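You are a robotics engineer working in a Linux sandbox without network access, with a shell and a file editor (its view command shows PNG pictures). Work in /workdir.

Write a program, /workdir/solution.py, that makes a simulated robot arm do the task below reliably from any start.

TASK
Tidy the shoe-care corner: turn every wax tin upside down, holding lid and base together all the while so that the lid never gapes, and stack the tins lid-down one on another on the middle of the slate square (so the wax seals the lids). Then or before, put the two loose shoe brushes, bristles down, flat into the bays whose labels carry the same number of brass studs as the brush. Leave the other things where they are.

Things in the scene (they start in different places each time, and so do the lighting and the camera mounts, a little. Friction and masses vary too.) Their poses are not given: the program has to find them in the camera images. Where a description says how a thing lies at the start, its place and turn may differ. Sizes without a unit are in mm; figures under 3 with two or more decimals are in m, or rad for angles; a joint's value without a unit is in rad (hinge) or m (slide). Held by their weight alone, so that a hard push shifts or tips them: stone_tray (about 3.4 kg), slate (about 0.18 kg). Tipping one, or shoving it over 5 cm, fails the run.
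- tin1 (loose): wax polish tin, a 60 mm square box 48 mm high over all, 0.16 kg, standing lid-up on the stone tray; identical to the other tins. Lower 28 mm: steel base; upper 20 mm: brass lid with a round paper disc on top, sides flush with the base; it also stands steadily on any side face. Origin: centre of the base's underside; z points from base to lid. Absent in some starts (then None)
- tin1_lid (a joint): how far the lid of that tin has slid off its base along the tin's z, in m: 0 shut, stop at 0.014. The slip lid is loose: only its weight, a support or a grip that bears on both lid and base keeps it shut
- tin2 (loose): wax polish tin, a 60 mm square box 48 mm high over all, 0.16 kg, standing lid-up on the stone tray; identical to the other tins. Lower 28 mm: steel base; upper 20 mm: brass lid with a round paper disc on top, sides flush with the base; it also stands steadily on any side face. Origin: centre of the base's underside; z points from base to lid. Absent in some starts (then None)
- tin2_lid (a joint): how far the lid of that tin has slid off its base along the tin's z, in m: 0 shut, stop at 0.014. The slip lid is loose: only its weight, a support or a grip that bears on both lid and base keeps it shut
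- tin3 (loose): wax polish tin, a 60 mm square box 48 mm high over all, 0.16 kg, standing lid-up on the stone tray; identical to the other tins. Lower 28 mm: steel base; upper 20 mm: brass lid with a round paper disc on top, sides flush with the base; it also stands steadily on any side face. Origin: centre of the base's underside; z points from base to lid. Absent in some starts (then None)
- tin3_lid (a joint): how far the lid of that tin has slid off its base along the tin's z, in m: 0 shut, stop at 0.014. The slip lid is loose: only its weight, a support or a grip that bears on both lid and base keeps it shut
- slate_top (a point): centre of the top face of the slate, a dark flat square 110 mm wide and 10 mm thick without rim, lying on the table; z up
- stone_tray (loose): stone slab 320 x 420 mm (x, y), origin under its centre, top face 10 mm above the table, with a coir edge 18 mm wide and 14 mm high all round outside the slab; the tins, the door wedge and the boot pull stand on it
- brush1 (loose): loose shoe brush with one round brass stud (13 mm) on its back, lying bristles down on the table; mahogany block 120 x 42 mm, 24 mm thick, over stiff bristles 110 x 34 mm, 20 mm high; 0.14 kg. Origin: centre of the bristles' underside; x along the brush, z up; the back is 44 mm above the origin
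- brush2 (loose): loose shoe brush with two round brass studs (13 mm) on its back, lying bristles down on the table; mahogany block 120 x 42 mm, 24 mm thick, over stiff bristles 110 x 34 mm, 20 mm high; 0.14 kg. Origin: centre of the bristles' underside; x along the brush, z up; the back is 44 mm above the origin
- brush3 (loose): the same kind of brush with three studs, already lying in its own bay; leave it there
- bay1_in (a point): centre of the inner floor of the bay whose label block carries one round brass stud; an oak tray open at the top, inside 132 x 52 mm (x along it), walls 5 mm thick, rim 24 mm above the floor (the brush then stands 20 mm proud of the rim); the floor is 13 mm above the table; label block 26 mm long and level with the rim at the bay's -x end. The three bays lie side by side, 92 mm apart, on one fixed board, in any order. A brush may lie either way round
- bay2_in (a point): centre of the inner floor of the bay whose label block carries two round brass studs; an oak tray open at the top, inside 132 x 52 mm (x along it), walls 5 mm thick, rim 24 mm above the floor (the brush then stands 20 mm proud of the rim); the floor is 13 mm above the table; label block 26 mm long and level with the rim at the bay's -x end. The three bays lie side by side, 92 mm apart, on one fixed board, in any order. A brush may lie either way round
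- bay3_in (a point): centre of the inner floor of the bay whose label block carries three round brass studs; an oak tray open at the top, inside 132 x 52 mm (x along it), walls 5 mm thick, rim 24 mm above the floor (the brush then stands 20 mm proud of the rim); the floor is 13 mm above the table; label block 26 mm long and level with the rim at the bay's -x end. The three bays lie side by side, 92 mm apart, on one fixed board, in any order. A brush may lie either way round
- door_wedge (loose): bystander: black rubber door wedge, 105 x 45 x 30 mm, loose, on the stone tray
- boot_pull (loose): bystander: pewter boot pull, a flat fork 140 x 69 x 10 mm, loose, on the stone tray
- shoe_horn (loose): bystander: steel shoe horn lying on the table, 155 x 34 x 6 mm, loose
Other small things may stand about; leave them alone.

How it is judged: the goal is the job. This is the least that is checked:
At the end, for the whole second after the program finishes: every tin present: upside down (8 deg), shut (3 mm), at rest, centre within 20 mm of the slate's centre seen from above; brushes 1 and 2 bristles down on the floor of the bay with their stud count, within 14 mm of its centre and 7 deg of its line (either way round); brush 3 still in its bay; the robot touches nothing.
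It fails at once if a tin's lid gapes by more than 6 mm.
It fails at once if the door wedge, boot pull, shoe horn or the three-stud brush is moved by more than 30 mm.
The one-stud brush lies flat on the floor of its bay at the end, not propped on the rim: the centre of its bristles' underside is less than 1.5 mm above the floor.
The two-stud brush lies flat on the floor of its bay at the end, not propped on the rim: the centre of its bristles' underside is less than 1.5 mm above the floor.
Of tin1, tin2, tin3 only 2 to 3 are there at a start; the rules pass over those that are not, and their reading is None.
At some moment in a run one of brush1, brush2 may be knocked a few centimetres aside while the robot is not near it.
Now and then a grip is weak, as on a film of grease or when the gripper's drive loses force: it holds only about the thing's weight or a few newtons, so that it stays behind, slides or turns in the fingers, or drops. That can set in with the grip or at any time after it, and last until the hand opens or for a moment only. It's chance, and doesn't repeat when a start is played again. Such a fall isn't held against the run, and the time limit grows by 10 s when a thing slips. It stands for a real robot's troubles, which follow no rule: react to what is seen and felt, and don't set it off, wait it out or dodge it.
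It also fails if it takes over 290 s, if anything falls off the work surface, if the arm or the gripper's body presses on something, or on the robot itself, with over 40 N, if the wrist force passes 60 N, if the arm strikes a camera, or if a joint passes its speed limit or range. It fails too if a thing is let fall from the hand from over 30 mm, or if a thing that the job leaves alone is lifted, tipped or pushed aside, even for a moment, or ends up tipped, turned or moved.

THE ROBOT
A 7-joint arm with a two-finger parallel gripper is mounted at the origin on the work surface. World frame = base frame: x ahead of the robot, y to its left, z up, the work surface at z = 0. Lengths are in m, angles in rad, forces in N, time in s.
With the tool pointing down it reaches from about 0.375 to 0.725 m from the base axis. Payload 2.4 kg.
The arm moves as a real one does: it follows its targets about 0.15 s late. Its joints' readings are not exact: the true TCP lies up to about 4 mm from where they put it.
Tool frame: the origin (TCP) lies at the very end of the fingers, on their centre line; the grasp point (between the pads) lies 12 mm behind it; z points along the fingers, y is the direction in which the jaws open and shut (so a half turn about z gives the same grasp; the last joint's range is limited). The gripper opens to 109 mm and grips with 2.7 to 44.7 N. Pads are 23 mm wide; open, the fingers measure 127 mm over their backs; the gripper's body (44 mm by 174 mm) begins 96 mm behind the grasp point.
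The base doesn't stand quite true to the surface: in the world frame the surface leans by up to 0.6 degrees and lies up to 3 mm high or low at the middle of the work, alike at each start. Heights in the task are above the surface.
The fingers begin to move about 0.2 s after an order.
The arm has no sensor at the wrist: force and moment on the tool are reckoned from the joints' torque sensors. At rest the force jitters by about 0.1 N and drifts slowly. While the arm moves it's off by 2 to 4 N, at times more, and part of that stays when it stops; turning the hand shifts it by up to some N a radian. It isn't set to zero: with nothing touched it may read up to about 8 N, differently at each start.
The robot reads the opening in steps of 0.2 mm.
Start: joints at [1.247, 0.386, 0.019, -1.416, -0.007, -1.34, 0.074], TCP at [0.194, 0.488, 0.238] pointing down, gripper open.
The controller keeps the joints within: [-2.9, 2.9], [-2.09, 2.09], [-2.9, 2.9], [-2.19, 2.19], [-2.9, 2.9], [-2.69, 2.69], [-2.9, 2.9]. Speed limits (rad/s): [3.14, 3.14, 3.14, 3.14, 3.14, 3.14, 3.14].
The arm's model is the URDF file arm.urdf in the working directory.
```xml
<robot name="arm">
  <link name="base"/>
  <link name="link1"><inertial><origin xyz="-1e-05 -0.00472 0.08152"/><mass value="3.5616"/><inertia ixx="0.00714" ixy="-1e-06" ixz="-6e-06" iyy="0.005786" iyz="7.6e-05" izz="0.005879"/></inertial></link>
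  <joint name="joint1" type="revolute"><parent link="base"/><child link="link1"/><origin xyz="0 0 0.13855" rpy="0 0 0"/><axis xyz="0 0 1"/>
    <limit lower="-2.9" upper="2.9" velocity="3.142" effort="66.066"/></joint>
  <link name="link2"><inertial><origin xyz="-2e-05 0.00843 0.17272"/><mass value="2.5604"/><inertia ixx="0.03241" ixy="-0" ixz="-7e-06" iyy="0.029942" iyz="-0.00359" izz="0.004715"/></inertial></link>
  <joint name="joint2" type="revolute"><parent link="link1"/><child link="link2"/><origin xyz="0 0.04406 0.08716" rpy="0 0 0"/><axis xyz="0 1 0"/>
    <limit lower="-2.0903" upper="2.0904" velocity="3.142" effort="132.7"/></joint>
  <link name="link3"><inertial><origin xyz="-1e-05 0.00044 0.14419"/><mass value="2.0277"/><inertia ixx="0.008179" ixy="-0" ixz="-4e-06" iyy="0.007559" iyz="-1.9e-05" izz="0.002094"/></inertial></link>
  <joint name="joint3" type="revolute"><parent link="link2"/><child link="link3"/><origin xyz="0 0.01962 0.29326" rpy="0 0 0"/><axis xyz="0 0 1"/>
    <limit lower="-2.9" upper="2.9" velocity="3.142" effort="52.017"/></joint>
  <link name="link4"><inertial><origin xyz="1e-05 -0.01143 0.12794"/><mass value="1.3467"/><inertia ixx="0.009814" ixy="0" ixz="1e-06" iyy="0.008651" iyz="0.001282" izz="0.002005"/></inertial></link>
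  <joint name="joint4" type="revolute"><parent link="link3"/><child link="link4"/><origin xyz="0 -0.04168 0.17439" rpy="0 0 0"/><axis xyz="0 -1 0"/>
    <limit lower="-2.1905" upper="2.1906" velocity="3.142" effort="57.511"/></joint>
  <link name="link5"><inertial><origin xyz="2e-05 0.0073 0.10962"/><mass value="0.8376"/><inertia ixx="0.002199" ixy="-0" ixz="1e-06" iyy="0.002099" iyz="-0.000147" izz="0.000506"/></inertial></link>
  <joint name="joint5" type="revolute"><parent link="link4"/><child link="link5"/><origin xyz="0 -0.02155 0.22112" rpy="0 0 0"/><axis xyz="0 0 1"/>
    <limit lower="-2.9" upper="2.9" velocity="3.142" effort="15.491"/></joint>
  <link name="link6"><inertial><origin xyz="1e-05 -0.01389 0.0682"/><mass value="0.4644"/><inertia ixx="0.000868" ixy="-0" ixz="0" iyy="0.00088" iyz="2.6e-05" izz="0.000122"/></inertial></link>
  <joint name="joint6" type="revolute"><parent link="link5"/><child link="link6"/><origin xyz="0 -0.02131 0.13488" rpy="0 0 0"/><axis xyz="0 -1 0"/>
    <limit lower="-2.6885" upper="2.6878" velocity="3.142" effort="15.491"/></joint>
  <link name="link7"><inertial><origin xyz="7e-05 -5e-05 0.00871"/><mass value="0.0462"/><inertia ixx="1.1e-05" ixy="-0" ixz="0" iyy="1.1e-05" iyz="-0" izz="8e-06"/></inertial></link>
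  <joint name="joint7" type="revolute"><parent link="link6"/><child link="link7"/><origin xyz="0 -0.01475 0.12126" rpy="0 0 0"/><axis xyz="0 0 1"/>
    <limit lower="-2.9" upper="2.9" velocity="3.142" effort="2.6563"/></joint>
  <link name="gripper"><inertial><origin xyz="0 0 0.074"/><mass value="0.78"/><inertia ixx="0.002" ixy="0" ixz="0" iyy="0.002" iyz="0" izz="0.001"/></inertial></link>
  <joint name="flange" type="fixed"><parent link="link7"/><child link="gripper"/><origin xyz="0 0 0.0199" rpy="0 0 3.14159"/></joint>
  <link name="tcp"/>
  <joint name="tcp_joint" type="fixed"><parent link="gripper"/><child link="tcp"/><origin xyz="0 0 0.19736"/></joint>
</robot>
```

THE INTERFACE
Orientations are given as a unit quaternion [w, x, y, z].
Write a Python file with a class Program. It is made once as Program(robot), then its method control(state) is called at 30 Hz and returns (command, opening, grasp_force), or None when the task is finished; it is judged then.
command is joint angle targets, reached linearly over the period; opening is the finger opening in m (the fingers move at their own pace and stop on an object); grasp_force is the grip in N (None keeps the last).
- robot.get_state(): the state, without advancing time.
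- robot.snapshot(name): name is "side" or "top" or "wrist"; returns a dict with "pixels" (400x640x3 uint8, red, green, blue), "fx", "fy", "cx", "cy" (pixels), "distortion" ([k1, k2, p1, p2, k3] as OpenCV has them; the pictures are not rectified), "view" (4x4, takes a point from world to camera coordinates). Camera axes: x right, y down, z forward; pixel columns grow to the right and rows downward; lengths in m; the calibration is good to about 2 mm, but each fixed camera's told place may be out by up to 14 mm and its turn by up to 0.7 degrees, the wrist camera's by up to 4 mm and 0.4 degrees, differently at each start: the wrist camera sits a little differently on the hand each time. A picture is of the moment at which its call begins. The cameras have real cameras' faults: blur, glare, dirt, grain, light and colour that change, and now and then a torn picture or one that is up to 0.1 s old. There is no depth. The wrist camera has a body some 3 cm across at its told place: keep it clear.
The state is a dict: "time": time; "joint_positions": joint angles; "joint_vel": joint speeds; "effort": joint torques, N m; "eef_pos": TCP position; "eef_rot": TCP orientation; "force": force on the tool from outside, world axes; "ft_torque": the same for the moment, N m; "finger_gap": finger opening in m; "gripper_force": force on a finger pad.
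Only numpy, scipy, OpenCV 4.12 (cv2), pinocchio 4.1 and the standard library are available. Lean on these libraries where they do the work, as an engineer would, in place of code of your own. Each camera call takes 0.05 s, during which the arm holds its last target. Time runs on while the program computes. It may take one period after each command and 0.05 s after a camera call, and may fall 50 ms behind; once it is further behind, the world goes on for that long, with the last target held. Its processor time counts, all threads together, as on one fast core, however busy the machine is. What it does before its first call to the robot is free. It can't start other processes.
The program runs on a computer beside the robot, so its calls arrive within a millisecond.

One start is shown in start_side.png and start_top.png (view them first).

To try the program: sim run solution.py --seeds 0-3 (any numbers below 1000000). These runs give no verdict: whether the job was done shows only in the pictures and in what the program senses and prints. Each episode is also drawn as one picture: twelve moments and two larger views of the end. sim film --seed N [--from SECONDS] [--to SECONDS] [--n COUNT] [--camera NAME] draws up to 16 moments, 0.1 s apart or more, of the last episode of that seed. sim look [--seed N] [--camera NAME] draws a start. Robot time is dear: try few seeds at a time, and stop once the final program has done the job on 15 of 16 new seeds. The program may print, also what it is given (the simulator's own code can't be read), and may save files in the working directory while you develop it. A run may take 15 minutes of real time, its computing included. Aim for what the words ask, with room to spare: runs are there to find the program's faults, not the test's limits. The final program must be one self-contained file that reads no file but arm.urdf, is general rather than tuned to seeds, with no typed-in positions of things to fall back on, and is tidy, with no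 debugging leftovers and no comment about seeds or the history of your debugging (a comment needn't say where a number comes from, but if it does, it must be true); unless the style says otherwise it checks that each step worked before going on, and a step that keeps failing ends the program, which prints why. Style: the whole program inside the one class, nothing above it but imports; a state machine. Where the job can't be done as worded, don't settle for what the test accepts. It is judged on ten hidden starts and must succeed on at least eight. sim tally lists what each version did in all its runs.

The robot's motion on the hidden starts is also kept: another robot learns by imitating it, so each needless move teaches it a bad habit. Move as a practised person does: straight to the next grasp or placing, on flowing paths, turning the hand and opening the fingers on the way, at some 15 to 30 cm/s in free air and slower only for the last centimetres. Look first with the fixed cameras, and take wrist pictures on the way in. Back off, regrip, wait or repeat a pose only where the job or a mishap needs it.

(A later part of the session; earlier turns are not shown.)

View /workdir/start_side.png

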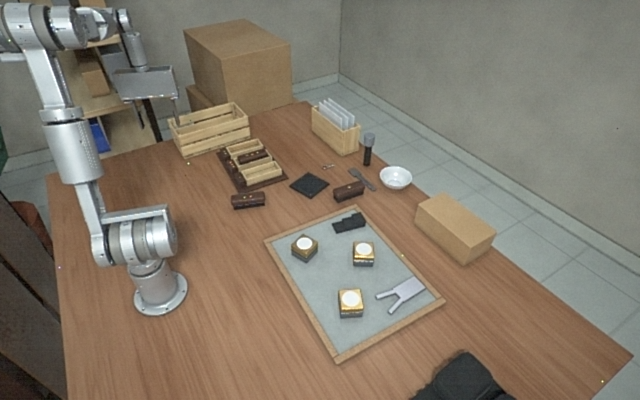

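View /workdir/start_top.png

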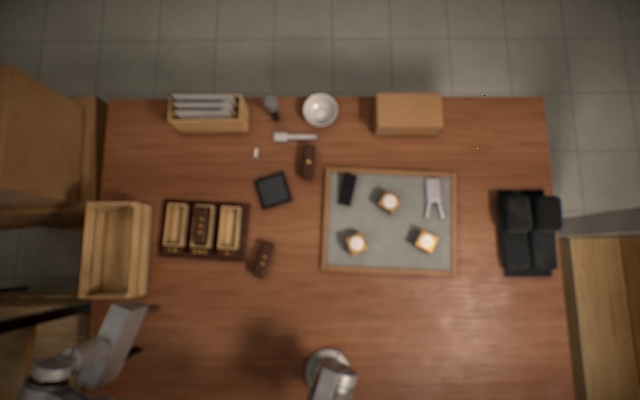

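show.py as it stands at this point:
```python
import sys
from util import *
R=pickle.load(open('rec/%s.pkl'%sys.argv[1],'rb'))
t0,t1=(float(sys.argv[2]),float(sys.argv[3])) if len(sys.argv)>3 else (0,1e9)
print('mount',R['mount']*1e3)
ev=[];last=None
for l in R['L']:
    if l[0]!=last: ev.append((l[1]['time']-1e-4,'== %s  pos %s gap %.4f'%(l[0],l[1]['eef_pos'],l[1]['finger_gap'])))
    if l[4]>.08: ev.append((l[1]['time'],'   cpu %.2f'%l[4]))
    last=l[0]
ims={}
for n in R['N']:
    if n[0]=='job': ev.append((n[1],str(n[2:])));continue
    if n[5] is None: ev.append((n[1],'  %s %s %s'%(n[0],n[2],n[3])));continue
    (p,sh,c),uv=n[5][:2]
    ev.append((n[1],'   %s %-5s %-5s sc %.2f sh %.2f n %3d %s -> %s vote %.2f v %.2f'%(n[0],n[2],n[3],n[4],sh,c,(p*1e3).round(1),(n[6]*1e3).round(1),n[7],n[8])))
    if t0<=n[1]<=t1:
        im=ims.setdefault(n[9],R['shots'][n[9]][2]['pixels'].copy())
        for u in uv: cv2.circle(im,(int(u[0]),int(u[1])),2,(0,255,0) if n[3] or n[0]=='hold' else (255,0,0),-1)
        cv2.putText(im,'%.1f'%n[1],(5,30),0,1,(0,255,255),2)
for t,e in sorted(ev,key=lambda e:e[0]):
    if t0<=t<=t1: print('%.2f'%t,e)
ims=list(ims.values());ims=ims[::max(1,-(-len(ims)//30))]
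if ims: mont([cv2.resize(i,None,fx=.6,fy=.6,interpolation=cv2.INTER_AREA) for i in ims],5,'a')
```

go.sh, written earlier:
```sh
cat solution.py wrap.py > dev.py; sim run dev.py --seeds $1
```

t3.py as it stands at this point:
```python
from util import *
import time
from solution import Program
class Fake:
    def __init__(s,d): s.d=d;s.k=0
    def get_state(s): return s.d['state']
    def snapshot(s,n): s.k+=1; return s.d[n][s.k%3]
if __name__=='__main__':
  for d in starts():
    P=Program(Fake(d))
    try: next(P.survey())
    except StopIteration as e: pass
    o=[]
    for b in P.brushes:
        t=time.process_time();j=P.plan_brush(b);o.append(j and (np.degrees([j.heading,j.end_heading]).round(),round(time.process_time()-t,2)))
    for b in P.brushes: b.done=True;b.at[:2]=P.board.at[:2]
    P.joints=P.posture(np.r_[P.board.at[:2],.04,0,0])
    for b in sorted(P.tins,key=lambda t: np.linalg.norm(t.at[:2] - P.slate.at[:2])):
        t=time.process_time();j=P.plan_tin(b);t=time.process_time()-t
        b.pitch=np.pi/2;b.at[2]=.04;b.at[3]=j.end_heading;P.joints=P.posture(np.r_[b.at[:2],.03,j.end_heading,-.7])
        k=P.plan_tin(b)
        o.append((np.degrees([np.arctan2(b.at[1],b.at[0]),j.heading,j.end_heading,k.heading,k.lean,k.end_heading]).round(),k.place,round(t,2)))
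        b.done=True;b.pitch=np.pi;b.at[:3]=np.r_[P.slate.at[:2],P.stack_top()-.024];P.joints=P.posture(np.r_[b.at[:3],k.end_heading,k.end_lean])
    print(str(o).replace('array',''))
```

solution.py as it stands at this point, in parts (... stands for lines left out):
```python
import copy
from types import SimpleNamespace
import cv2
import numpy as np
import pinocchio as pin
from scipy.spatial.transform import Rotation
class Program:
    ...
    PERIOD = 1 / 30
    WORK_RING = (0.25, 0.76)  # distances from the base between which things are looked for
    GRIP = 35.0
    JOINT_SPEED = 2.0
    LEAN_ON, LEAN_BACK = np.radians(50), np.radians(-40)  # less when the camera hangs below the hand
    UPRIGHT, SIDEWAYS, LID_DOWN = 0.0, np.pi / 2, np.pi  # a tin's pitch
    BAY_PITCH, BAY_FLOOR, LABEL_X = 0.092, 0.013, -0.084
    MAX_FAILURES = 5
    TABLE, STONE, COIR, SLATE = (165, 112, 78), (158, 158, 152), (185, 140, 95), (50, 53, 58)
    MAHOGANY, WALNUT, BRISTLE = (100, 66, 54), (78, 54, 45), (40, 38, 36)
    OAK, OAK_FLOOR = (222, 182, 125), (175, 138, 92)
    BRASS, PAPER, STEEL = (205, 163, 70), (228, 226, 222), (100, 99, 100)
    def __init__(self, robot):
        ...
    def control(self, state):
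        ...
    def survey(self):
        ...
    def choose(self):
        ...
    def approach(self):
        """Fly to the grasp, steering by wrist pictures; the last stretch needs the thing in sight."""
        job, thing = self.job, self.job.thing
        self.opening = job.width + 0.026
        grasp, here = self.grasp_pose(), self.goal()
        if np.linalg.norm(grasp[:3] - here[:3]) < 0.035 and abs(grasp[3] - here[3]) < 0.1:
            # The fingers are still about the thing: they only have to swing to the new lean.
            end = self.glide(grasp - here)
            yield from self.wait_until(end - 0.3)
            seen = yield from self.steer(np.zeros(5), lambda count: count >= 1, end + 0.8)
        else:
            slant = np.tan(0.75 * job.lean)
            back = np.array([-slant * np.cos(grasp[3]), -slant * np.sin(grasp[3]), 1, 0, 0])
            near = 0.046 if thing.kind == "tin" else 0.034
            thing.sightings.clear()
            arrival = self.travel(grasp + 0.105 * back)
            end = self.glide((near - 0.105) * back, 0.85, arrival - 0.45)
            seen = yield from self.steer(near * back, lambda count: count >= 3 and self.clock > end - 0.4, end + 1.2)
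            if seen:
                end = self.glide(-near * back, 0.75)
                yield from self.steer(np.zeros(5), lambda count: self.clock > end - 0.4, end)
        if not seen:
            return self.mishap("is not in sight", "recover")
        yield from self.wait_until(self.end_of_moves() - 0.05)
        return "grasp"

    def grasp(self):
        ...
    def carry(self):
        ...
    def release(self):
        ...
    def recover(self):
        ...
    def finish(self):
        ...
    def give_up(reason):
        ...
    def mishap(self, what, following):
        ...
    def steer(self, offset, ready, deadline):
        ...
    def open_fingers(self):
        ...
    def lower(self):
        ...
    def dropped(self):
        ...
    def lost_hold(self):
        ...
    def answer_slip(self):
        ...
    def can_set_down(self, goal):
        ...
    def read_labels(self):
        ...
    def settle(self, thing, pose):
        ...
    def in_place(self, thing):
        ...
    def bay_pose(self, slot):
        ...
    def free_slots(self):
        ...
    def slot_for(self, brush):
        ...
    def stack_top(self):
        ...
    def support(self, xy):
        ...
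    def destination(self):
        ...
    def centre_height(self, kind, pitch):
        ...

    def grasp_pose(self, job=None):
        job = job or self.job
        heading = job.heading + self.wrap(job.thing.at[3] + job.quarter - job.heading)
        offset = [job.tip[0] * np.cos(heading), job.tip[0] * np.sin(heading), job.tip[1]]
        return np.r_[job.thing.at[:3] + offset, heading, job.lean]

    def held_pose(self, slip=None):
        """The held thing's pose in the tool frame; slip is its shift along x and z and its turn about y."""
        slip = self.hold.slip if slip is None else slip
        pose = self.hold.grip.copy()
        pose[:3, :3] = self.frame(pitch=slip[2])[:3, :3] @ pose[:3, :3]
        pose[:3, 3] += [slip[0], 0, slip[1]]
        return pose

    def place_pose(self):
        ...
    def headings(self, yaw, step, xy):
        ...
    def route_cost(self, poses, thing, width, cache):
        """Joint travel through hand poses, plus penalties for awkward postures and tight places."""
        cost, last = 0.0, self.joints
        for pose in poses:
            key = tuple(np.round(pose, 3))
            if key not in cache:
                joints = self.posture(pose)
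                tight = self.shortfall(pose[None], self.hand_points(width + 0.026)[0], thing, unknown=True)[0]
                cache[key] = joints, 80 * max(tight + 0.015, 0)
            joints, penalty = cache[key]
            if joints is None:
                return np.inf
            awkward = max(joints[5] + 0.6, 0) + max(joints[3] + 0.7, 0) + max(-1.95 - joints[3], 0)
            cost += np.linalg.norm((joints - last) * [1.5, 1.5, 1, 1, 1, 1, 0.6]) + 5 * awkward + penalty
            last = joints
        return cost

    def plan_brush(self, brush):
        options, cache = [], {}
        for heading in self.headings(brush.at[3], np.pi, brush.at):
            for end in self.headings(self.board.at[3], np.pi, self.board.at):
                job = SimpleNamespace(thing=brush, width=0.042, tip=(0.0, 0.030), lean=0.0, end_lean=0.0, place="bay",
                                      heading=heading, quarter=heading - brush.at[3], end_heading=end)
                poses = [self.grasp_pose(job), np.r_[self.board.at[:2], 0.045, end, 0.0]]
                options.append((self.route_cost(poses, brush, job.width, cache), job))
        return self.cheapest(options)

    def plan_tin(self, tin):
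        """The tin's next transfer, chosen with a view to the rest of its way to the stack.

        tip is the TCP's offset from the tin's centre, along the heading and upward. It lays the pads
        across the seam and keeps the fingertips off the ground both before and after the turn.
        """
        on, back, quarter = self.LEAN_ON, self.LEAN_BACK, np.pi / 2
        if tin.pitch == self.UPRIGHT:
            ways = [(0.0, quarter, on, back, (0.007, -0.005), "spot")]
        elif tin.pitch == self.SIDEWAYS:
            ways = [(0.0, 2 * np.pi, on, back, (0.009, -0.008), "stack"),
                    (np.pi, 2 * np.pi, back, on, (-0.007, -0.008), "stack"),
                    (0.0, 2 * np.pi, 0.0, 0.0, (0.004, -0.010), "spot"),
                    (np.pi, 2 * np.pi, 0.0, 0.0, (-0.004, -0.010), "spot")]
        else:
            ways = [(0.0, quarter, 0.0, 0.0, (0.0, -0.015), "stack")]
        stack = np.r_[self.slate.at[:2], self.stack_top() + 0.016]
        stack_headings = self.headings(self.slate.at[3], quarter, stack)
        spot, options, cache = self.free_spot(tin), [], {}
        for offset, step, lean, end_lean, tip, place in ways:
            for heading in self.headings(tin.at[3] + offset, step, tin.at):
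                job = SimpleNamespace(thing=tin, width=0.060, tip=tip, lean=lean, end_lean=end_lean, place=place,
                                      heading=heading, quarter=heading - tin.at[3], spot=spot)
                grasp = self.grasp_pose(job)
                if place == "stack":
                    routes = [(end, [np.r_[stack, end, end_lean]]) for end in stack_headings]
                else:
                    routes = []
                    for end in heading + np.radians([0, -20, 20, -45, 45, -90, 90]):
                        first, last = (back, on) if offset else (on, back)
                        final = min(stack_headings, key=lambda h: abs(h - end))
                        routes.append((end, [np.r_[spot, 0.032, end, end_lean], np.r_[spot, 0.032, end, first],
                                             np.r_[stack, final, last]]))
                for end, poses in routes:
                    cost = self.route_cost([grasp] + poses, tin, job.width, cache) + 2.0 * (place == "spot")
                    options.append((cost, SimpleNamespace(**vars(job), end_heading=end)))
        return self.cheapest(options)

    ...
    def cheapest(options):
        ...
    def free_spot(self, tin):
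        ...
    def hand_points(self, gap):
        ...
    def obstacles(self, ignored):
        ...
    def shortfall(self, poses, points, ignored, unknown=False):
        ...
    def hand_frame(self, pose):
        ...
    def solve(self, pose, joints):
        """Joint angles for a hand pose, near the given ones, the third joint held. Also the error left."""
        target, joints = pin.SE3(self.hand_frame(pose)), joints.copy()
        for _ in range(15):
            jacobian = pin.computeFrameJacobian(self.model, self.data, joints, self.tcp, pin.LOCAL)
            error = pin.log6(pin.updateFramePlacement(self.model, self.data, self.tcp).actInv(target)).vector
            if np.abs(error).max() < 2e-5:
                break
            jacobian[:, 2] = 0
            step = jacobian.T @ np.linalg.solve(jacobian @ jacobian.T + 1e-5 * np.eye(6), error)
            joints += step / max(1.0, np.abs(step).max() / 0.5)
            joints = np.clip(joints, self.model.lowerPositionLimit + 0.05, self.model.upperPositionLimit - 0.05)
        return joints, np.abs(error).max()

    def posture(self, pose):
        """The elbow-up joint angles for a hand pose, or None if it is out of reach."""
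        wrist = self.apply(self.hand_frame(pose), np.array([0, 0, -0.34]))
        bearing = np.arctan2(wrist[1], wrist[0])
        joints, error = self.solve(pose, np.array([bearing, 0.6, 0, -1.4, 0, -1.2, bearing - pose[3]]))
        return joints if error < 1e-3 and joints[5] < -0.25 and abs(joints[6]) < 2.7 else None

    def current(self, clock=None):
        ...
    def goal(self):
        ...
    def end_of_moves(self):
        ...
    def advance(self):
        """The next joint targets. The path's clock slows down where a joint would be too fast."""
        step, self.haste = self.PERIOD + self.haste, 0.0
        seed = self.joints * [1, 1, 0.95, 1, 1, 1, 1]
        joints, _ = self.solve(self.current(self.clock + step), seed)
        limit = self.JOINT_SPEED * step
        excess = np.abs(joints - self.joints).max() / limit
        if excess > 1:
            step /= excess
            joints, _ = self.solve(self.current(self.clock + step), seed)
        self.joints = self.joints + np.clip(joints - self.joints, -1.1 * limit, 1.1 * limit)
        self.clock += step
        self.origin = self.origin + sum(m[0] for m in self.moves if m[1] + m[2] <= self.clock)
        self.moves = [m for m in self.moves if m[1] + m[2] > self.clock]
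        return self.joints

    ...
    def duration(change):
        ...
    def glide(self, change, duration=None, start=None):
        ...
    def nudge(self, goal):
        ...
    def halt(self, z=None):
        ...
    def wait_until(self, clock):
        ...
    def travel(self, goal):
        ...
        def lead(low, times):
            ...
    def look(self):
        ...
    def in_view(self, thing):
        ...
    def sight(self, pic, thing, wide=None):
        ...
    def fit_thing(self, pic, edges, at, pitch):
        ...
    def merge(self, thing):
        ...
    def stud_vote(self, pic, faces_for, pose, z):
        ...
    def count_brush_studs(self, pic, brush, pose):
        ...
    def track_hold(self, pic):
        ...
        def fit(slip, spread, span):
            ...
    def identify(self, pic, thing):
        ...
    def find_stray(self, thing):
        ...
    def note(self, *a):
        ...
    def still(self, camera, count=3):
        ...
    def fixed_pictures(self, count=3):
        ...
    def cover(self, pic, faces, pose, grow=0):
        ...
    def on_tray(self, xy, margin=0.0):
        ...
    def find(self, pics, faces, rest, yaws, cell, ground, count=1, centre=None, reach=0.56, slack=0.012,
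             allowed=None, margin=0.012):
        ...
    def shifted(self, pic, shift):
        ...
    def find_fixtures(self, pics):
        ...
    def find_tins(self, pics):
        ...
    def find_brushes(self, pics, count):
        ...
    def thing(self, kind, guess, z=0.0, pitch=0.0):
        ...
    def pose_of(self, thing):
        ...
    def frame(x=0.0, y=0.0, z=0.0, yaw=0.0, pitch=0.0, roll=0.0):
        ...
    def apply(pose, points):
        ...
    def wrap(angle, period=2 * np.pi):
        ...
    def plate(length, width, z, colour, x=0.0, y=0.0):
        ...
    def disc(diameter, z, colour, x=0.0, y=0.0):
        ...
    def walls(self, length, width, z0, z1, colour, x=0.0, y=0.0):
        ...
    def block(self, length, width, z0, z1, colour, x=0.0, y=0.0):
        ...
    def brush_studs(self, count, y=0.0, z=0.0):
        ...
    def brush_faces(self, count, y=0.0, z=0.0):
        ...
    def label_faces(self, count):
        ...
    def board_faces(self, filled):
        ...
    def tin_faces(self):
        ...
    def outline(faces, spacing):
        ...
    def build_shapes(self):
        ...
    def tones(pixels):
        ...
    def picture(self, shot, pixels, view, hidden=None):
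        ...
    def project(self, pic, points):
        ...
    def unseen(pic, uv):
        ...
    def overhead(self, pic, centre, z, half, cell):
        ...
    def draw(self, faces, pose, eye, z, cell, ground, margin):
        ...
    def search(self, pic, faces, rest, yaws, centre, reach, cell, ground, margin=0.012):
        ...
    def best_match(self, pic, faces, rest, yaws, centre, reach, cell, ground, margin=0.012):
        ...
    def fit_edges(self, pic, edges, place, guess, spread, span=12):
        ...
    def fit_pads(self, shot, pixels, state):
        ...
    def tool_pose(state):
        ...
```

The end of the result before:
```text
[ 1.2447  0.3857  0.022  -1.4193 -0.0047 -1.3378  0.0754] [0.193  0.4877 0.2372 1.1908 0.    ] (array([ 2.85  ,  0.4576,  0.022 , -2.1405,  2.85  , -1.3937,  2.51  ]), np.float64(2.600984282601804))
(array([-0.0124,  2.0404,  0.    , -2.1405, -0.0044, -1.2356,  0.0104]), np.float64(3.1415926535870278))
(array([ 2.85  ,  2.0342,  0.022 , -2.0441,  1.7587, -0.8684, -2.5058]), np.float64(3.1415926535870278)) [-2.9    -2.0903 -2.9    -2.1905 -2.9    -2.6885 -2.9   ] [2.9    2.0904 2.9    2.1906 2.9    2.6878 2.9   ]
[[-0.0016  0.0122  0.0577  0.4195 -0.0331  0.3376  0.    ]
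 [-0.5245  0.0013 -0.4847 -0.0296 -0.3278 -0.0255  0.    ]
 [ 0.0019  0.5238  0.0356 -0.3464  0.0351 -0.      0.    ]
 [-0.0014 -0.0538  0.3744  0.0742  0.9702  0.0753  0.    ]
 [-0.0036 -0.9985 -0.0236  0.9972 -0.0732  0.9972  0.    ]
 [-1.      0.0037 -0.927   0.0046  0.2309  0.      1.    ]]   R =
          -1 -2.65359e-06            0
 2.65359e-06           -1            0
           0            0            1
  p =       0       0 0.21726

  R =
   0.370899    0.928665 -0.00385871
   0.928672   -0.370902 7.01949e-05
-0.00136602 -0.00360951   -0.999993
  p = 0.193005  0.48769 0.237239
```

```bash
cd /workdir; python3 - <<'E'
s=open('solution.py').read()
s=s.replace('''            jacobian = pin.computeFrameJacobian(self.model, self.data, joints, self.tcp, pin.LOCAL)
            error = pin.log6(pin.updateFramePlacement(self.model, self.data, self.tcp).actInv(target)).vector
            if np.abs(error).max() < 2e-5:
                break
''','''            pin.framesForwardKinematics(self.model, self.data, joints)
            error = pin.log6(self.data.oMf[self.tcp].actInv(target)).vector
            if np.abs(error).max() < 2e-5:
                break
            jacobian = pin.computeFrameJacobian(self.model, self.data, joints, self.tcp, pin.LOCAL)
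''')
open('solution.py','w').write(s)
E
python3 t3.py
```

```text
[(([15.,  0.]), 0.0), (([0., 0.]), 0.0), (([ -13., -140.,  -95.,   85.,  -40.,  -87.]), 'stack', 0.01), (([ -21., -110., -110., -110.,   50.,    3.]), 'stack', 0.01)]
[(([ 0., -3.]), 0.0), (([15., -3.]), 0.0), (([ -29., -110., -110.,   70.,  -40.,   84.]), 'stack', 0.01), (([ -43.,   90.,   45., -135.,  -40.,   84.]), 'stack', 0.01)]
[(([15.,  3.]), 0.0), (([0., 3.]), 0.0), (([ -11., -130., -110., -110.,   50.,  -18.]), 'stack', 0.01), (([-18.,  60.,  80.,  80.,  50., -18.]), 'stack', 0.01)]
[(([-15.,  -3.]), 0.0), (([-15.,  -3.]), 0.0), (([ -17.,  -90., -110.,   70.,  -40.,   81.]), 'stack', 0.01), (([-22.,  70.,  70.,  70.,  50.,  -9.]), 'stack', 0.01), (([ -36., -150., -130.,   50.,  -40.,   81.]), 'stack', 0.01)]
[(([30.,  0.]), 0.0), (([0., 0.]), 0.0), (([ -18., -110., -110.,   70.,  -40., -102.]), 'stack', 0.01), (([ -26., -100., -120., -120.,   50.,  -12.]), 'stack', 0.01), (([ -42., -120., -140.,   40.,  -40.,   78.]), 'stack', 0.01)]
[(([ 0., -3.]), 0.0), (([ 0., -3.]), 0.0), (([  -9., -120., -100., -100.,   50.,  -15.]), 'stack', 0.01), (([-19.,  50.,  70.,  70.,  50., -15.]), 'stack', 0.01)]
Traceback (most recent call last):
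  File "/workdir/t3.py", line 20, in <module>
    b.pitch=np.pi/2;b.at[2]=.04;b.at[3]=j.end_heading;P.joints=P.posture(np.r_[b.at[:2],.03,j.end_heading,-.7])
                                        ^^^^^^^^^^^^^
AttributeError: 'NoneType' object has no attribute 'end_heading'
```

```bash
cd /workdir; python3 -c "
from t3 import *
P=Program(Fake(starts()[3]))
for r in(.42,.5,.65):
 for h in range(-150,151,30):
  o=[]
  for l in (P.LEAN_ON,P.LEAN_BACK):
    pose=np.r_[r,0,.03,np.radians(h),l]
    wrist = P.apply(P.hand_frame(pose), np.array([0, 0, -0.34]));b=np.arctan2(wrist[1], wrist[0])
    q,e=P.solve(pose,np.array([b,.6,0,-1.4,0,-1.2,b-pose[3]]));o+=[q.round(2),round(e,3)]
  print(r,h,*o)
"
```

```text
0.42 -150 [ 0.25  0.99  0.   -1.33 -0.21 -1.68  2.85] 0.092 [-0.48  0.46  0.   -2.14  1.86 -0.6   0.34] 0.201
0.42 -120 [ 0.44  0.89  0.   -1.6  -0.46 -1.44  2.78] 0.0 [-0.5   0.54  0.   -2.14  1.12 -0.8   0.63] 0.015
0.42 -90 [ 0.61  0.77  0.   -1.95 -0.76 -1.15  2.76] 0.0 [-0.42  0.66  0.   -1.87  0.73 -1.07  0.64] 0.0
0.42 -60 [ 0.67  0.65  0.   -2.14 -1.31 -0.91  2.85] 0.138 [-0.29  0.78  0.   -1.61  0.47 -1.33  0.51] 0.0
0.42 -30 [ 0.4   0.53  0.   -2.14 -2.2  -0.98  2.85] 0.408 [-0.12  0.86  0.   -1.43  0.25 -1.51  0.3 ] 0.0
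0.42 0 [ 0.22  0.74  0.   -2.14  0.17  1.3   0.09] 0.679 [ 0.06  0.89  0.   -1.37  0.04 -1.57  0.04] 0.0
0.42 30 [-0.6   0.58  0.   -2.14  1.96 -0.89 -2.85] 0.211 [ 0.23  0.86  0.   -1.47 -0.19 -1.49 -0.21] 0.0
0.42 60 [-0.63  0.66  0.   -2.14  1.22 -0.95 -2.74] 0.015 [ 0.4   0.78  0.   -1.69 -0.42 -1.29 -0.4 ] 0.0
0.42 90 [-0.5   0.77  0.   -1.81  0.8  -1.22 -2.62] 0.0 [ 0.53  0.66  0.   -2.   -0.71 -1.01 -0.49] 0.0
0.42 120 [-0.34  0.89  0.   -1.5   0.53 -1.5  -2.68] 0.0 [ 0.58  0.54  0.   -2.14 -1.24 -0.75 -0.37] 0.157
0.42 150 [-0.15  0.99  0.   -1.28  0.29 -1.71 -2.85] 0.003 [ 0.35  0.47  0.   -2.14 -2.22 -0.67 -0.06] 0.314
0.5 -150 [ 0.22  1.14  0.   -0.97 -0.24 -1.88  2.85] 0.022 [-0.36  0.51  0.   -2.14  1.76 -0.53  0.61] 0.067
0.5 -120 [ 0.39  1.    0.   -1.31 -0.49 -1.58  2.68] 0.0 [-0.41  0.62  0.   -1.96  1.07 -0.81  0.82] 0.0
0.5 -90 [ 0.52  0.85  0.   -1.73 -0.78 -1.23  2.63] 0.0 [-0.36  0.75  0.   -1.64  0.72 -1.15  0.77] 0.0
0.5 -60 [ 0.57  0.71  0.   -2.14 -1.31 -0.91  2.8 ] 0.017 [-0.25  0.89  0.   -1.33  0.48 -1.46  0.61] 0.0
0.5 -30 [ 0.33  0.6   0.   -2.14 -2.23 -0.88  2.85] 0.28 [-0.11  1.    0.   -1.1   0.26 -1.69  0.36] 0.0
0.5 0 [ 0.15  0.64  0.   -2.14  0.14  0.97  0.02] 0.458 [ 0.05  1.05  0.   -1.02  0.03 -1.77  0.04] 0.0
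0.5 30 [-0.48  0.62  0.   -2.14  1.99 -0.79 -2.85] 0.113 [ 0.21  1.    0.   -1.15 -0.2  -1.66 -0.27] 0.0
0.5 60 [-0.52  0.71  0.   -1.97  1.22 -0.96 -2.56] 0.0 [ 0.35  0.89  0.   -1.42 -0.43 -1.41 -0.5 ] 0.0
0.5 90 [-0.44  0.85  0.   -1.58  0.81 -1.29 -2.48] 0.0 [ 0.46  0.75  0.   -1.77 -0.71 -1.09 -0.62] 0.0
0.5 120 [-0.3   1.    0.   -1.21  0.55 -1.63 -2.56] 0.0 [ 0.48  0.62  0.   -2.14 -1.19 -0.76 -0.57] 0.002
0.5 150 [-0.13  1.14  0.   -0.91  0.32 -1.91 -2.77] 0.0 [ 0.28  0.52  0.   -2.14 -2.13 -0.58 -0.26] 0.202
0.65 -150 [ 0.18  1.6   0.    0.1  -0.32 -2.46  2.69] 0.068 [-0.22  0.66  0.   -1.83  1.38 -0.46  1.17] 0.0
0.65 -120 [ 0.32  1.39  0.   -0.42 -0.59 -1.99  2.35] 0.0 [-0.3   0.79  0.   -1.53  0.94 -0.89  1.15] 0.0
0.65 -90 [ 0.42  1.06  0.   -1.2  -0.79 -1.4   2.34] 0.0 [-0.28  0.98  0.   -1.12  0.69 -1.34  1.02] 0.0
0.65 -60 [ 0.43  0.85  0.   -1.74 -1.23 -0.94  2.45] 0.0 [-0.2   1.22  0.   -0.58  0.52 -1.81  0.85] 0.0
0.65 -30 [ 0.25  0.72  0.   -2.12 -2.12 -0.68  2.8 ] 0.0 [-0.09  1.5   0.    0.06  0.35 -2.32  0.57] 0.04
0.65 0 [ 0.09  0.68  0.   -2.14  0.13  0.59 -0.05] 0.038 [ 0.04  1.54  0.    0.1   0.03 -2.4   0.05] 0.045
0.65 30 [-0.32  0.72  0.   -1.93  1.82 -0.63 -2.5 ] 0.0 [ 0.17  1.5   0.   -0.01 -0.28 -2.28 -0.45] 0.03
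0.65 60 [-0.38  0.85  0.   -1.55  1.14 -0.99 -2.22] 0.0 [ 0.28  1.22  0.   -0.68 -0.47 -1.77 -0.73] 0.0
0.65 90 [-0.34  1.06  0.   -1.05  0.81 -1.46 -2.2 ] 0.0 [ 0.36  0.98  0.   -1.24 -0.68 -1.28 -0.89] 0.0
0.65 120 [-0.25  1.39  0.   -0.3   0.67 -2.04 -2.21] 0.0 [ 0.37  0.79  0.   -1.7  -1.03 -0.84 -0.94] 0.0
0.65 150 [-0.1   1.57  0.    0.1   0.39 -2.47 -2.6 ] 0.1 [ 0.21  0.66  0.   -2.03 -1.79 -0.46 -0.72] 0.0
```

```bash
cd /workdir; python3 -c "
from t3 import *
P=Program(Fake(starts()[3]))
for r in(.42,.65):
 for h in (-135,-90,-70,70,90,135):
  for q3 in (-.5,0,.5):
    pose=np.r_[r,0,.03,np.radians(h),P.LEAN_ON]
    wrist = P.apply(P.hand_frame(pose), np.array([0, 0, -0.34]));b=np.arctan2(wrist[1], wrist[0])
    q,e=P.solve(pose,np.array([b,.6,q3,-1.4,0,-1.2,b-pose[3]]));print(r,h,q.round(2),round(e,3))
"
```

```text
0.42 -135 [ 0.6   1.09 -0.5  -1.36 -0.02 -1.52  2.54] 0.0
0.42 -135 [ 0.35  0.94  0.   -1.45 -0.33 -1.57  2.85] 0.0
0.42 -135 [ 0.05  0.91  0.5  -1.54 -0.56 -1.7   2.85] 0.272
0.42 -90 [ 0.94  0.93 -0.5  -1.86 -0.41 -0.95  2.43] 0.0
0.42 -90 [ 0.61  0.77  0.   -1.95 -0.76 -1.15  2.76] 0.0
0.42 -90 [ 0.25  0.74  0.5  -2.03 -0.94 -1.39  2.85] 0.126
0.42 -70 [ 1.05  0.85 -0.5  -2.14 -0.78 -0.67  2.6 ] 0.0
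0.42 -70 [ 0.67  0.69  0.   -2.14 -1.08 -0.97  2.85] 0.048
0.42 -70 [ 0.29  0.66  0.5  -2.14 -1.19 -1.24  2.85] 0.07
0.42 70 [-0.25  0.83 -0.5  -1.97  1.25 -1.33 -2.83] 0.0
0.42 70 [-0.59  0.69  0.   -2.04  1.05 -1.03 -2.67] 0.0
0.42 70 [-0.94  0.66  0.5  -2.12  0.84 -0.79 -2.45] 0.0
0.42 90 [-0.19  0.91 -0.5  -1.73  1.04 -1.48 -2.83] 0.0
0.42 90 [-0.5   0.77  0.   -1.81  0.8  -1.22 -2.62] 0.0
0.42 90 [-0.84  0.74  0.5  -1.9   0.55 -1.03 -2.36] 0.0
0.42 135 [-0.    1.09 -0.5  -1.29  0.69 -1.77 -2.85] 0.164
0.42 135 [-0.24  0.94  0.   -1.38  0.41 -1.61 -2.75] 0.0
0.42 135 [-0.53  0.91  0.5  -1.47  0.14 -1.53 -2.48] 0.0
0.65 -135 [ 0.22  1.64 -0.5   0.1  -0.03 -2.32  2.41] 0.033
0.65 -135 [ 0.25  1.61  0.    0.1  -0.53 -2.36  2.4 ] 0.047
0.65 -135 [ 0.25  1.55  0.5   0.04 -1.06 -2.37  2.39] 0.061
0.65 -90 [ 0.63  1.2  -0.5  -1.1  -0.36 -1.25  2.09] 0.0
0.65 -90 [ 0.42  1.06  0.   -1.2  -0.79 -1.4   2.34] 0.0
0.65 -90 [ 0.16  1.03  0.5  -1.29 -1.12 -1.63  2.51] 0.0
0.65 -70 [ 0.72  1.06 -0.5  -1.48 -0.6  -0.84  2.11] 0.0
0.65 -70 [ 0.44  0.91  0.   -1.57 -1.04 -1.08  2.39] 0.0
0.65 -70 [ 0.13  0.9   0.5  -1.65 -1.31 -1.37  2.52] 0.0
0.65 70 [-0.13  1.04 -0.5  -1.33  1.34 -1.42 -2.32] 0.0
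0.65 70 [-0.38  0.91  0.   -1.4   1.   -1.14 -2.2 ] 0.0
0.65 70 [-0.66  0.89  0.5  -1.5   0.64 -0.92 -1.98] 0.0
0.65 90 [-0.16  1.18 -0.5  -0.97  1.2  -1.67 -2.33] 0.0
0.65 90 [-0.34  1.06  0.   -1.05  0.81 -1.46 -2.2 ] 0.0
0.65 90 [-0.58  1.03  0.5  -1.15  0.43 -1.3  -2.  ] 0.0
0.65 135 [-0.21  1.59 -0.5   0.1   1.08 -2.31 -2.31] 0.07
0.65 135 [-0.18  1.56  0.    0.1   0.6  -2.37 -2.3 ] 0.073
0.65 135 [-0.17  1.52  0.5   0.1   0.11 -2.39 -2.27] 0.029
```

```bash
cd /workdir; python3 - <<'E'
s=open('solution.py').read()
s=s.replace('''        """Joint angles for a hand pose, near the given ones, the third joint held. Also the error left."""
        target, joints = pin.SE3(self.hand_frame(pose)), joints.copy()
''','''        """Joint angles for a hand pose, near the given ones, and the error left.

        The spare joint swings the elbow with the hand's sideways lean, which eases the wrist.
        """
        target, joints = pin.SE3(self.hand_frame(pose)), joints.copy()
        joints[2] = 0.45 * np.sin(pose[4]) * np.sin(pose[3] - np.arctan2(pose[1], pose[0]))
''')
s=s.replace("        seed = self.joints * [1, 1, 0.95, 1, 1, 1, 1]\n","").replace("self.clock + step), seed)","self.clock + step), self.joints)")
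s=s.replace("abs(joints[6]) < 2.7 else","abs(joints[6]) < 2.75 else")
s=s.replace("np.radians([0, -20, 20, -45, 45, -90, 90])","np.radians([0, -10, 10, -20, 20, -30, 30, -45, 45, -60, 60, -90, 90])")
open('solution.py','w').write(s)
E
python3 t3.py
```

```text
[(([15.,  0.]), 0.0), (([0., 0.]), 0.0), (([ -13., -140.,  -95.,   85.,  -40.,   93.]), 'stack', 0.03), (([-21.,  70.,  70.,  70.,  50.,   3.]), 'stack', 0.02)]
[(([ 0., -3.]), 0.0), (([15., -3.]), 0.0), (([ -29., -110., -110., -110.,   50.,  -96.]), 'stack', 0.02), (([ -43., -180., -135., -135.,   50.,  -96.]), 'stack', 0.02)]
[(([15.,  3.]), 0.0), (([0., 3.]), 0.0), (([ -11., -130., -100., -100.,   50.,  -18.]), 'stack', 0.02), (([-18.,  60.,  70.,  70.,  50., -18.]), 'stack', 0.02)]
[(([-15.,  -3.]), 0.0), (([-15.,  -3.]), 0.0), (([ -17.,  -90., -110., -110.,   50.,   -9.]), 'stack', 0.02), (([ -22., -110., -110., -110.,   50.,   -9.]), 'stack', 0.02), (([ -36., -150., -120., -120.,   50.,  -99.]), 'stack', 0.02)]
[(([30.,  0.]), 0.0), (([0., 0.]), 0.0), (([ -18., -110., -110.,   70.,  -40., -102.]), 'stack', 0.02), (([ -26., -100., -110., -110.,   50.,  -12.]), 'stack', 0.03), (([ -42., -120., -130.,   50.,  -40.,   78.]), 'stack', 0.02)]
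[(([ 0., -3.]), 0.0), (([ 0., -3.]), 0.0), (([  -9., -120., -100., -100.,   50.,  -15.]), 'stack', 0.03), (([-19.,  50.,  70.,  70.,  50., -15.]), 'stack', 0.03)]
[(([ 0., -3.]), 0.0), (([-15.,  -3.]), 0.0), (([ -13., -150., -105.,   75.,  -40.,   99.]), 'stack', 0.02), (([ -22.,   80.,   70., -110.,  -40.,   99.]), 'stack', 0.02), (([ -36., -160., -130.,   50.,  -40.,   99.]), 'stack', 0.03)]
[(([ 0., -3.]), 0.0), (([30., -3.]), 0.0), (([ -18., -120., -110., -110.,   50.,    9.]), 'stack', 0.02), (([-25.,  30.,  50.,  50.,  50., -81.]), 'stack', 0.02), (([ -40., -180., -135., -135.,   50.,    9.]), 'stack', 0.03)]
[(([ 0., -3.]), 0.0), (([-15.,  -3.]), 0.0), (([ -14., -110., -110.,   70.,  -40.,  -93.]), 'stack', 0.02), (([ -19.,  -80., -110., -110.,   50.,   -3.]), 'stack', 0.02)]
[(([0., 3.]), 0.0), (([0., 3.]), 0.0), (([ -20., -120., -110.,   70.,  -40.,  105.]), 'stack', 0.02), (([-22.,  30.,  60.,  60.,  50., -75.]), 'stack', 0.02), (([ -38., -150., -130.,   50.,  -40.,  105.]), 'stack', 0.02)]
[(([15., -3.]), 0.0), (([ 0., -3.]), 0.0), (([ -12., -100., -110.,   70.,  -40.,   96.]), 'stack', 0.02), (([-20.,  40.,  70.,  70.,  50., -84.]), 'stack', 0.01), (([ -34., -140., -130., -130.,   50.,  -84.]), 'stack', 0.02)]
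[(([0., 0.]), 0.0), (([-15.,   0.]), 0.0), (([ -20.,  -90., -110., -110.,   50.,  -12.]), 'stack', 0.02), (([ -26.,  -90., -110., -110.,   50.,  -12.]), 'stack', 0.02)]
```

```bash
cd /workdir; python3 - <<'E'
s=open('solution.py').read()
s=s.replace('''        cost, last = 0.0, self.joints
''','''        cost, last = np.abs(np.diff([self.goal()[3]] + [pose[3] for pose in poses])).sum(), self.joints
''')
s=s.replace('''+ 2.0 * (place == "spot")
''','''
                    cost += 2.0 * (place == "spot") + 1.5 * (not self.straddles(grasp))
''').replace("job.width, cache) \n","job.width, cache)\n")
s=s.replace('''        if np.linalg.norm(grasp[:3] - here[:3]) < 0.035 and abs(grasp[3] - here[3]) < 0.1:''','''        if self.straddles(grasp):''')
s=s.replace('''    def held_pose(self''','''    def straddles(self, grasp):
        """Whether the fingers already stand about the thing as they do at the grasp, whatever their lean."""
        change = grasp - self.goal()
        return np.linalg.norm(change[:3]) < 0.035 and abs(change[3]) < 0.1

    def held_pose(self''')
open('solution.py','w').write(s)
s=open('t3.py').read()
s=s.replace("P.joints=P.posture(np.r_[P.board.at[:2],.04,0,0])","P.origin=np.r_[P.board.at[:2],.04,0,0];P.joints=P.posture(P.origin)").replace("P.joints=P.posture(np.r_[b.at[:2],.03,j.end_heading,-.7])","P.origin=np.r_[b.at[:2],.03,j.end_heading,-.7];P.joints=P.posture(P.origin)").replace("P.joints=P.posture(np.r_[b.at[:3],k.end_heading,k.end_lean])","P.origin=np.r_[b.at[:3],k.end_heading,k.end_lean];P.joints=P.posture(P.origin)")
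open('t3.py','w').write(s)
E
python3 t3.py; sh go.sh 3; python3 show.py 1
```

```text
[(([15.,  0.]), 0.0), (([0., 0.]), 0.0), (([ -13., -140.,  -95.,  -95.,   50.,  -87.]), 'stack', 0.03), (([ -21., -110., -110., -110.,   50.,  -87.]), 'stack', 0.02)]
[(([ 0., -3.]), 0.0), (([15., -3.]), 0.0), (([ -29., -110., -110., -110.,   50.,  -96.]), 'stack', 0.02), (([ -43., -180., -135., -135.,   50.,  -96.]), 'stack', 0.03)]
[(([15.,  3.]), 0.0), (([0., 3.]), 0.0), (([ -11., -130., -110., -110.,   50., -108.]), 'stack', 0.03), (([-18.,  60.,  70.,  70.,  50.,  72.]), 'stack', 0.02)]
[(([-15.,  -3.]), 0.0), (([-15.,  -3.]), 0.0), (([ -17.,  -90., -100., -100.,   50.,  -99.]), 'stack', 0.02), (([ -22., -110., -110., -110.,   50.,  -99.]), 'stack', 0.02), (([ -36., -150., -120., -120.,   50.,  -99.]), 'stack', 0.02)]
[(([30.,  0.]), 0.0), (([0., 0.]), 0.0), (([ -18., -110., -110., -110.,   50., -102.]), 'stack', 0.02), (([ -26., -100., -100., -100.,   50., -102.]), 'stack', 0.02), (([ -42., -120., -120., -120.,   50., -102.]), 'stack', 0.02)]
[(([ 0., -3.]), 0.0), (([ 0., -3.]), 0.0), (([  -9., -120., -110., -110.,   50., -105.]), 'stack', 0.02), (([-19.,  50.,  70.,  70.,  50.,  75.]), 'stack', 0.02)]
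[(([ 0., -3.]), 0.0), (([-15.,  -3.]), 0.0), (([ -13., -150., -105., -105.,   50.,  -81.]), 'stack', 0.02), (([ -22., -100., -100., -100.,   50.,  -81.]), 'stack', 0.02), (([ -36., -160., -130., -130.,   50.,  -81.]), 'stack', 0.03)]
[(([ 0., -3.]), 0.0), (([30., -3.]), 0.0), (([ -18., -120., -110., -110.,   50.,  -81.]), 'stack', 0.02), (([ -25.,  -60., -105., -105.,   50.,  -81.]), 'stack', 0.02), (([ -40.,  -90., -135., -135.,   50.,  -81.]), 'stack', 0.03)]
[(([ 0., -3.]), 0.0), (([-15.,  -3.]), 0.0), (([ -14., -110., -110., -110.,   50.,  -93.]), 'stack', 0.02), (([ -19.,  -80., -100., -100.,   50.,  -93.]), 'stack', 0.02)]
[(([0., 3.]), 0.0), (([0., 3.]), 0.0), (([ -20., -120., -110., -110.,   50.,  -75.]), 'stack', 0.02), (([ -22.,  -60., -105., -105.,   50.,  -75.]), 'stack', 0.02), (([ -38., -150., -130., -130.,   50.,  -75.]), 'stack', 0.02)]
[(([15., -3.]), 0.0), (([ 0., -3.]), 0.0), (([ -12., -100., -100., -100.,   50.,  -84.]), 'stack', 0.02), (([-20.,  40.,  70.,  70.,  50.,  96.]), 'stack', 0.01), (([-34.,  40.,  40.,  40.,  50.,   6.]), 'stack', 0.02)]
[(([0., 0.]), 0.0), (([-15.,   0.]), 0.0), (([ -20.,  -90., -100., -100.,   50., -102.]), 'stack', 0.02), (([ -26.,  -90., -110., -110.,   50., -102.]), 'stack', 0.02)]
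seed 3: ran (13.93 s, 1.32 s of it while the program computed)
  peaks (forces smoothed over 0.04 s; joint_speed as a share of its limit): {'wrist_N': 6.18, 'joint_speed': 0.23}
  printed:
    11.2 s: the brush is not seen in its place.
    Stopped: a brush can't be found again.
    rec/1.pkl
seed 3 drawn, picture: /workdir/pics/film_15_3.png
1 run
mount [-0.5323  0.2152 -2.0674]
0.00    cpu 1.46
0.00 ('brush', 'bay', array([0.673, 0.08 , 0.   , 0.   ]), array([ 0., -3.,  0.]))
2.70    sight board False sc 0.23 sh 0.17 n  18 [521.6 392.7   0.1 -89.3] -> [520.  382.5   0.  -52.4] vote 0.00 v 0.25
2.92    sight board False sc 0.27 sh 0.20 n  44 [522.7 394.3  -0.5 -62. ] -> [520.  382.5   0.  -52.4] vote 0.00 v 0.26
3.13    sight board False sc 0.28 sh 0.32 n  57 [517.4 393.6  -0.6 -74.2] -> [520.  382.5   0.  -52.4] vote 0.00 v 0.30
3.35    sight board False sc 0.29 sh 0.28 n  64 [516.7 393.   -1.8 -67.8] -> [520.  382.5   0.  -52.4] vote 0.00 v 0.33
3.57    sight board False sc 0.25 sh 0.12 n  77 [514.2 392.4  -1.5 -56.5] -> [520.  382.5   0.  -52.4] vote 0.00 v 0.33
3.57    sight slate False sc 0.79 sh 0.07 n  68 [ 538.3  155.4   -1.7 -184.9] -> [ 537.5  145.     0.  -157.1] vote 0.00 v 0.33
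3.78    sight board False sc 0.14 sh 0.36 n  66 [532.  398.2  -0.4 -63.2] -> [520.  382.5   0.  -52.4] vote 0.00 v 0.32
3.78    sight slate False sc 0.80 sh 0.00 n  40 [ 540.2  155.4   -0.5 -194.6] -> [ 537.5  145.     0.  -157.1] vote 0.00 v 0.32
4.00    sight brush False sc 0.33 sh 0.28 n  40 [ 677.1   86.1   -0.  -274.7] -> [672.5  80.    0.    0. ] vote 0.00 v 0.28
4.00    sight slate False sc 0.86 sh 0.18 n  66 [ 538.8  154.9   -1.4 -181.6] -> [ 537.5  145.     0.  -157.1] vote 0.00 v 0.28
4.22    sight brush False sc 0.33 sh 0.35 n  46 [676.8  86.3  -0.1  36.5] -> [672.5  80.    0.    0. ] vote 0.00 v 0.23
4.22    sight slate False sc 0.74 sh 0.25 n  55 [ 538.8  155.1   -0.5 -181.5] -> [ 537.5  145.     0.  -157.1] vote 0.00 v 0.23
4.43    sight brush False sc 0.36 sh 0.34 n  56 [677.5  85.6   0.5  10.5] -> [672.5  80.    0.    0. ] vote 0.00 v 0.17
4.43    sight slate False sc 0.45 sh 0.05 n  41 [ 535.4  131.8   -0.  -212.1] -> [ 537.5  145.     0.  -157.1] vote 0.00 v 0.17
4.65    sight brush False sc 0.36 sh 0.05 n  55 [634.1 119.5  -0.2 174.9] -> [672.5  80.    0.    0. ] vote 0.00 v 0.14
4.87    sight brush True  sc 0.29 sh 0.73 n  56 [677.   85.3   1.1 -71.5] -> [677.   85.3   1.1 -71.5] vote 0.70 v 0.14
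5.08    sight brush True  sc 0.48 sh 0.79 n  56 [676.8  85.1   1.4 -75.8] -> [676.9  85.2   1.3 -74.3] vote 1.30 v 0.09
5.30    sight brush True  sc 0.46 sh 0.69 n  49 [676.7  85.    1.3 -75.4] -> [676.7  85.    1.3 -75. ] vote 1.88 v 0.03
5.38    sight brush True  sc 0.45 sh 0.78 n  49 [676.7  85.    1.3 -76.2] -> [676.7  85.    1.3 -75.5] vote 2.45 v 0.02
5.60    sight brush True  sc 0.43 sh 0.84 n  49 [676.5  85.1   1.  -77.5] -> [676.7  85.    1.3 -76. ] vote 3.02 v 0.03
6.08 == grasp  pos [0.6767 0.0849 0.0355] gap 0.0679
6.58 == carry  pos [0.6768 0.0851 0.0314] gap 0.0418
8.88    sight board True  sc 0.35 sh 0.86 n  85 [523.6 398.5   1.6 -67.2] -> [523.6 398.5   1.6 -67.2] vote 0.61 v 0.03
8.97    sight board True  sc 0.37 sh 0.85 n  84 [523.7 398.3   1.9 -67.4] -> [523.7 398.4   1.8 -67.3] vote 1.21 v 0.01
9.05    sight board True  sc 0.37 sh 0.82 n  84 [523.7 398.2   1.9 -67.5] -> [523.7 398.3   1.8 -67.4] vote 1.82 v 0.00
9.13    sight board True  sc 0.37 sh 0.82 n  84 [523.7 398.3   1.9 -67.4] -> [523.7 398.3   1.8 -67.4] vote 2.44 v 0.00
9.28    hold brush False sc 0.00 sh 0.94 n  32 [-0.1 -0.7 -9.2] -> [0. 0. 0.] vote 0.00 v 0.00
9.28    sight board True  sc 0.37 sh 0.85 n  84 [523.8 398.2   1.9 -67.5] -> [523.7 398.3   1.9 -67.4] vote 3.04 v 0.01
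9.60    hold brush False sc 0.00 sh 0.91 n  32 [-0.2 -0.4 -8.7] -> [0. 0. 0.] vote 0.00 v 0.00
9.60    sight board True  sc 0.38 sh 0.74 n 103 [521.7 398.3   1.4 -66.9] -> [523.7 398.3   1.9 -67.4] vote 3.61 v 0.24
10.72 == release  pos [0.5247 0.3978 0.0432] gap 0.0418
11.08    sight brush False sc 0.21 sh 0.84 n  43 [526.1 397.2  15.9 -62.2] -> [524.6 397.8  13.1 -68.4] vote 5.62 v 0.00
11.17    sight brush False sc 0.21 sh 0.27 n  37 [527.4 414.9  15.3 -40.3] -> [524.6 397.8  13.1 -68.4] vote 5.62 v 0.00
11.25 == recover  pos [0.5238 0.3981 0.0427] gap 0.0677
11.25    sight brush False sc 0.21 sh 0.27 n  37 [527.4 414.8  15.3 -37.3] -> [524.6 397.8  13.1 -68.4] vote 5.62 v 0.00
```

View /workdir/pics/a.png

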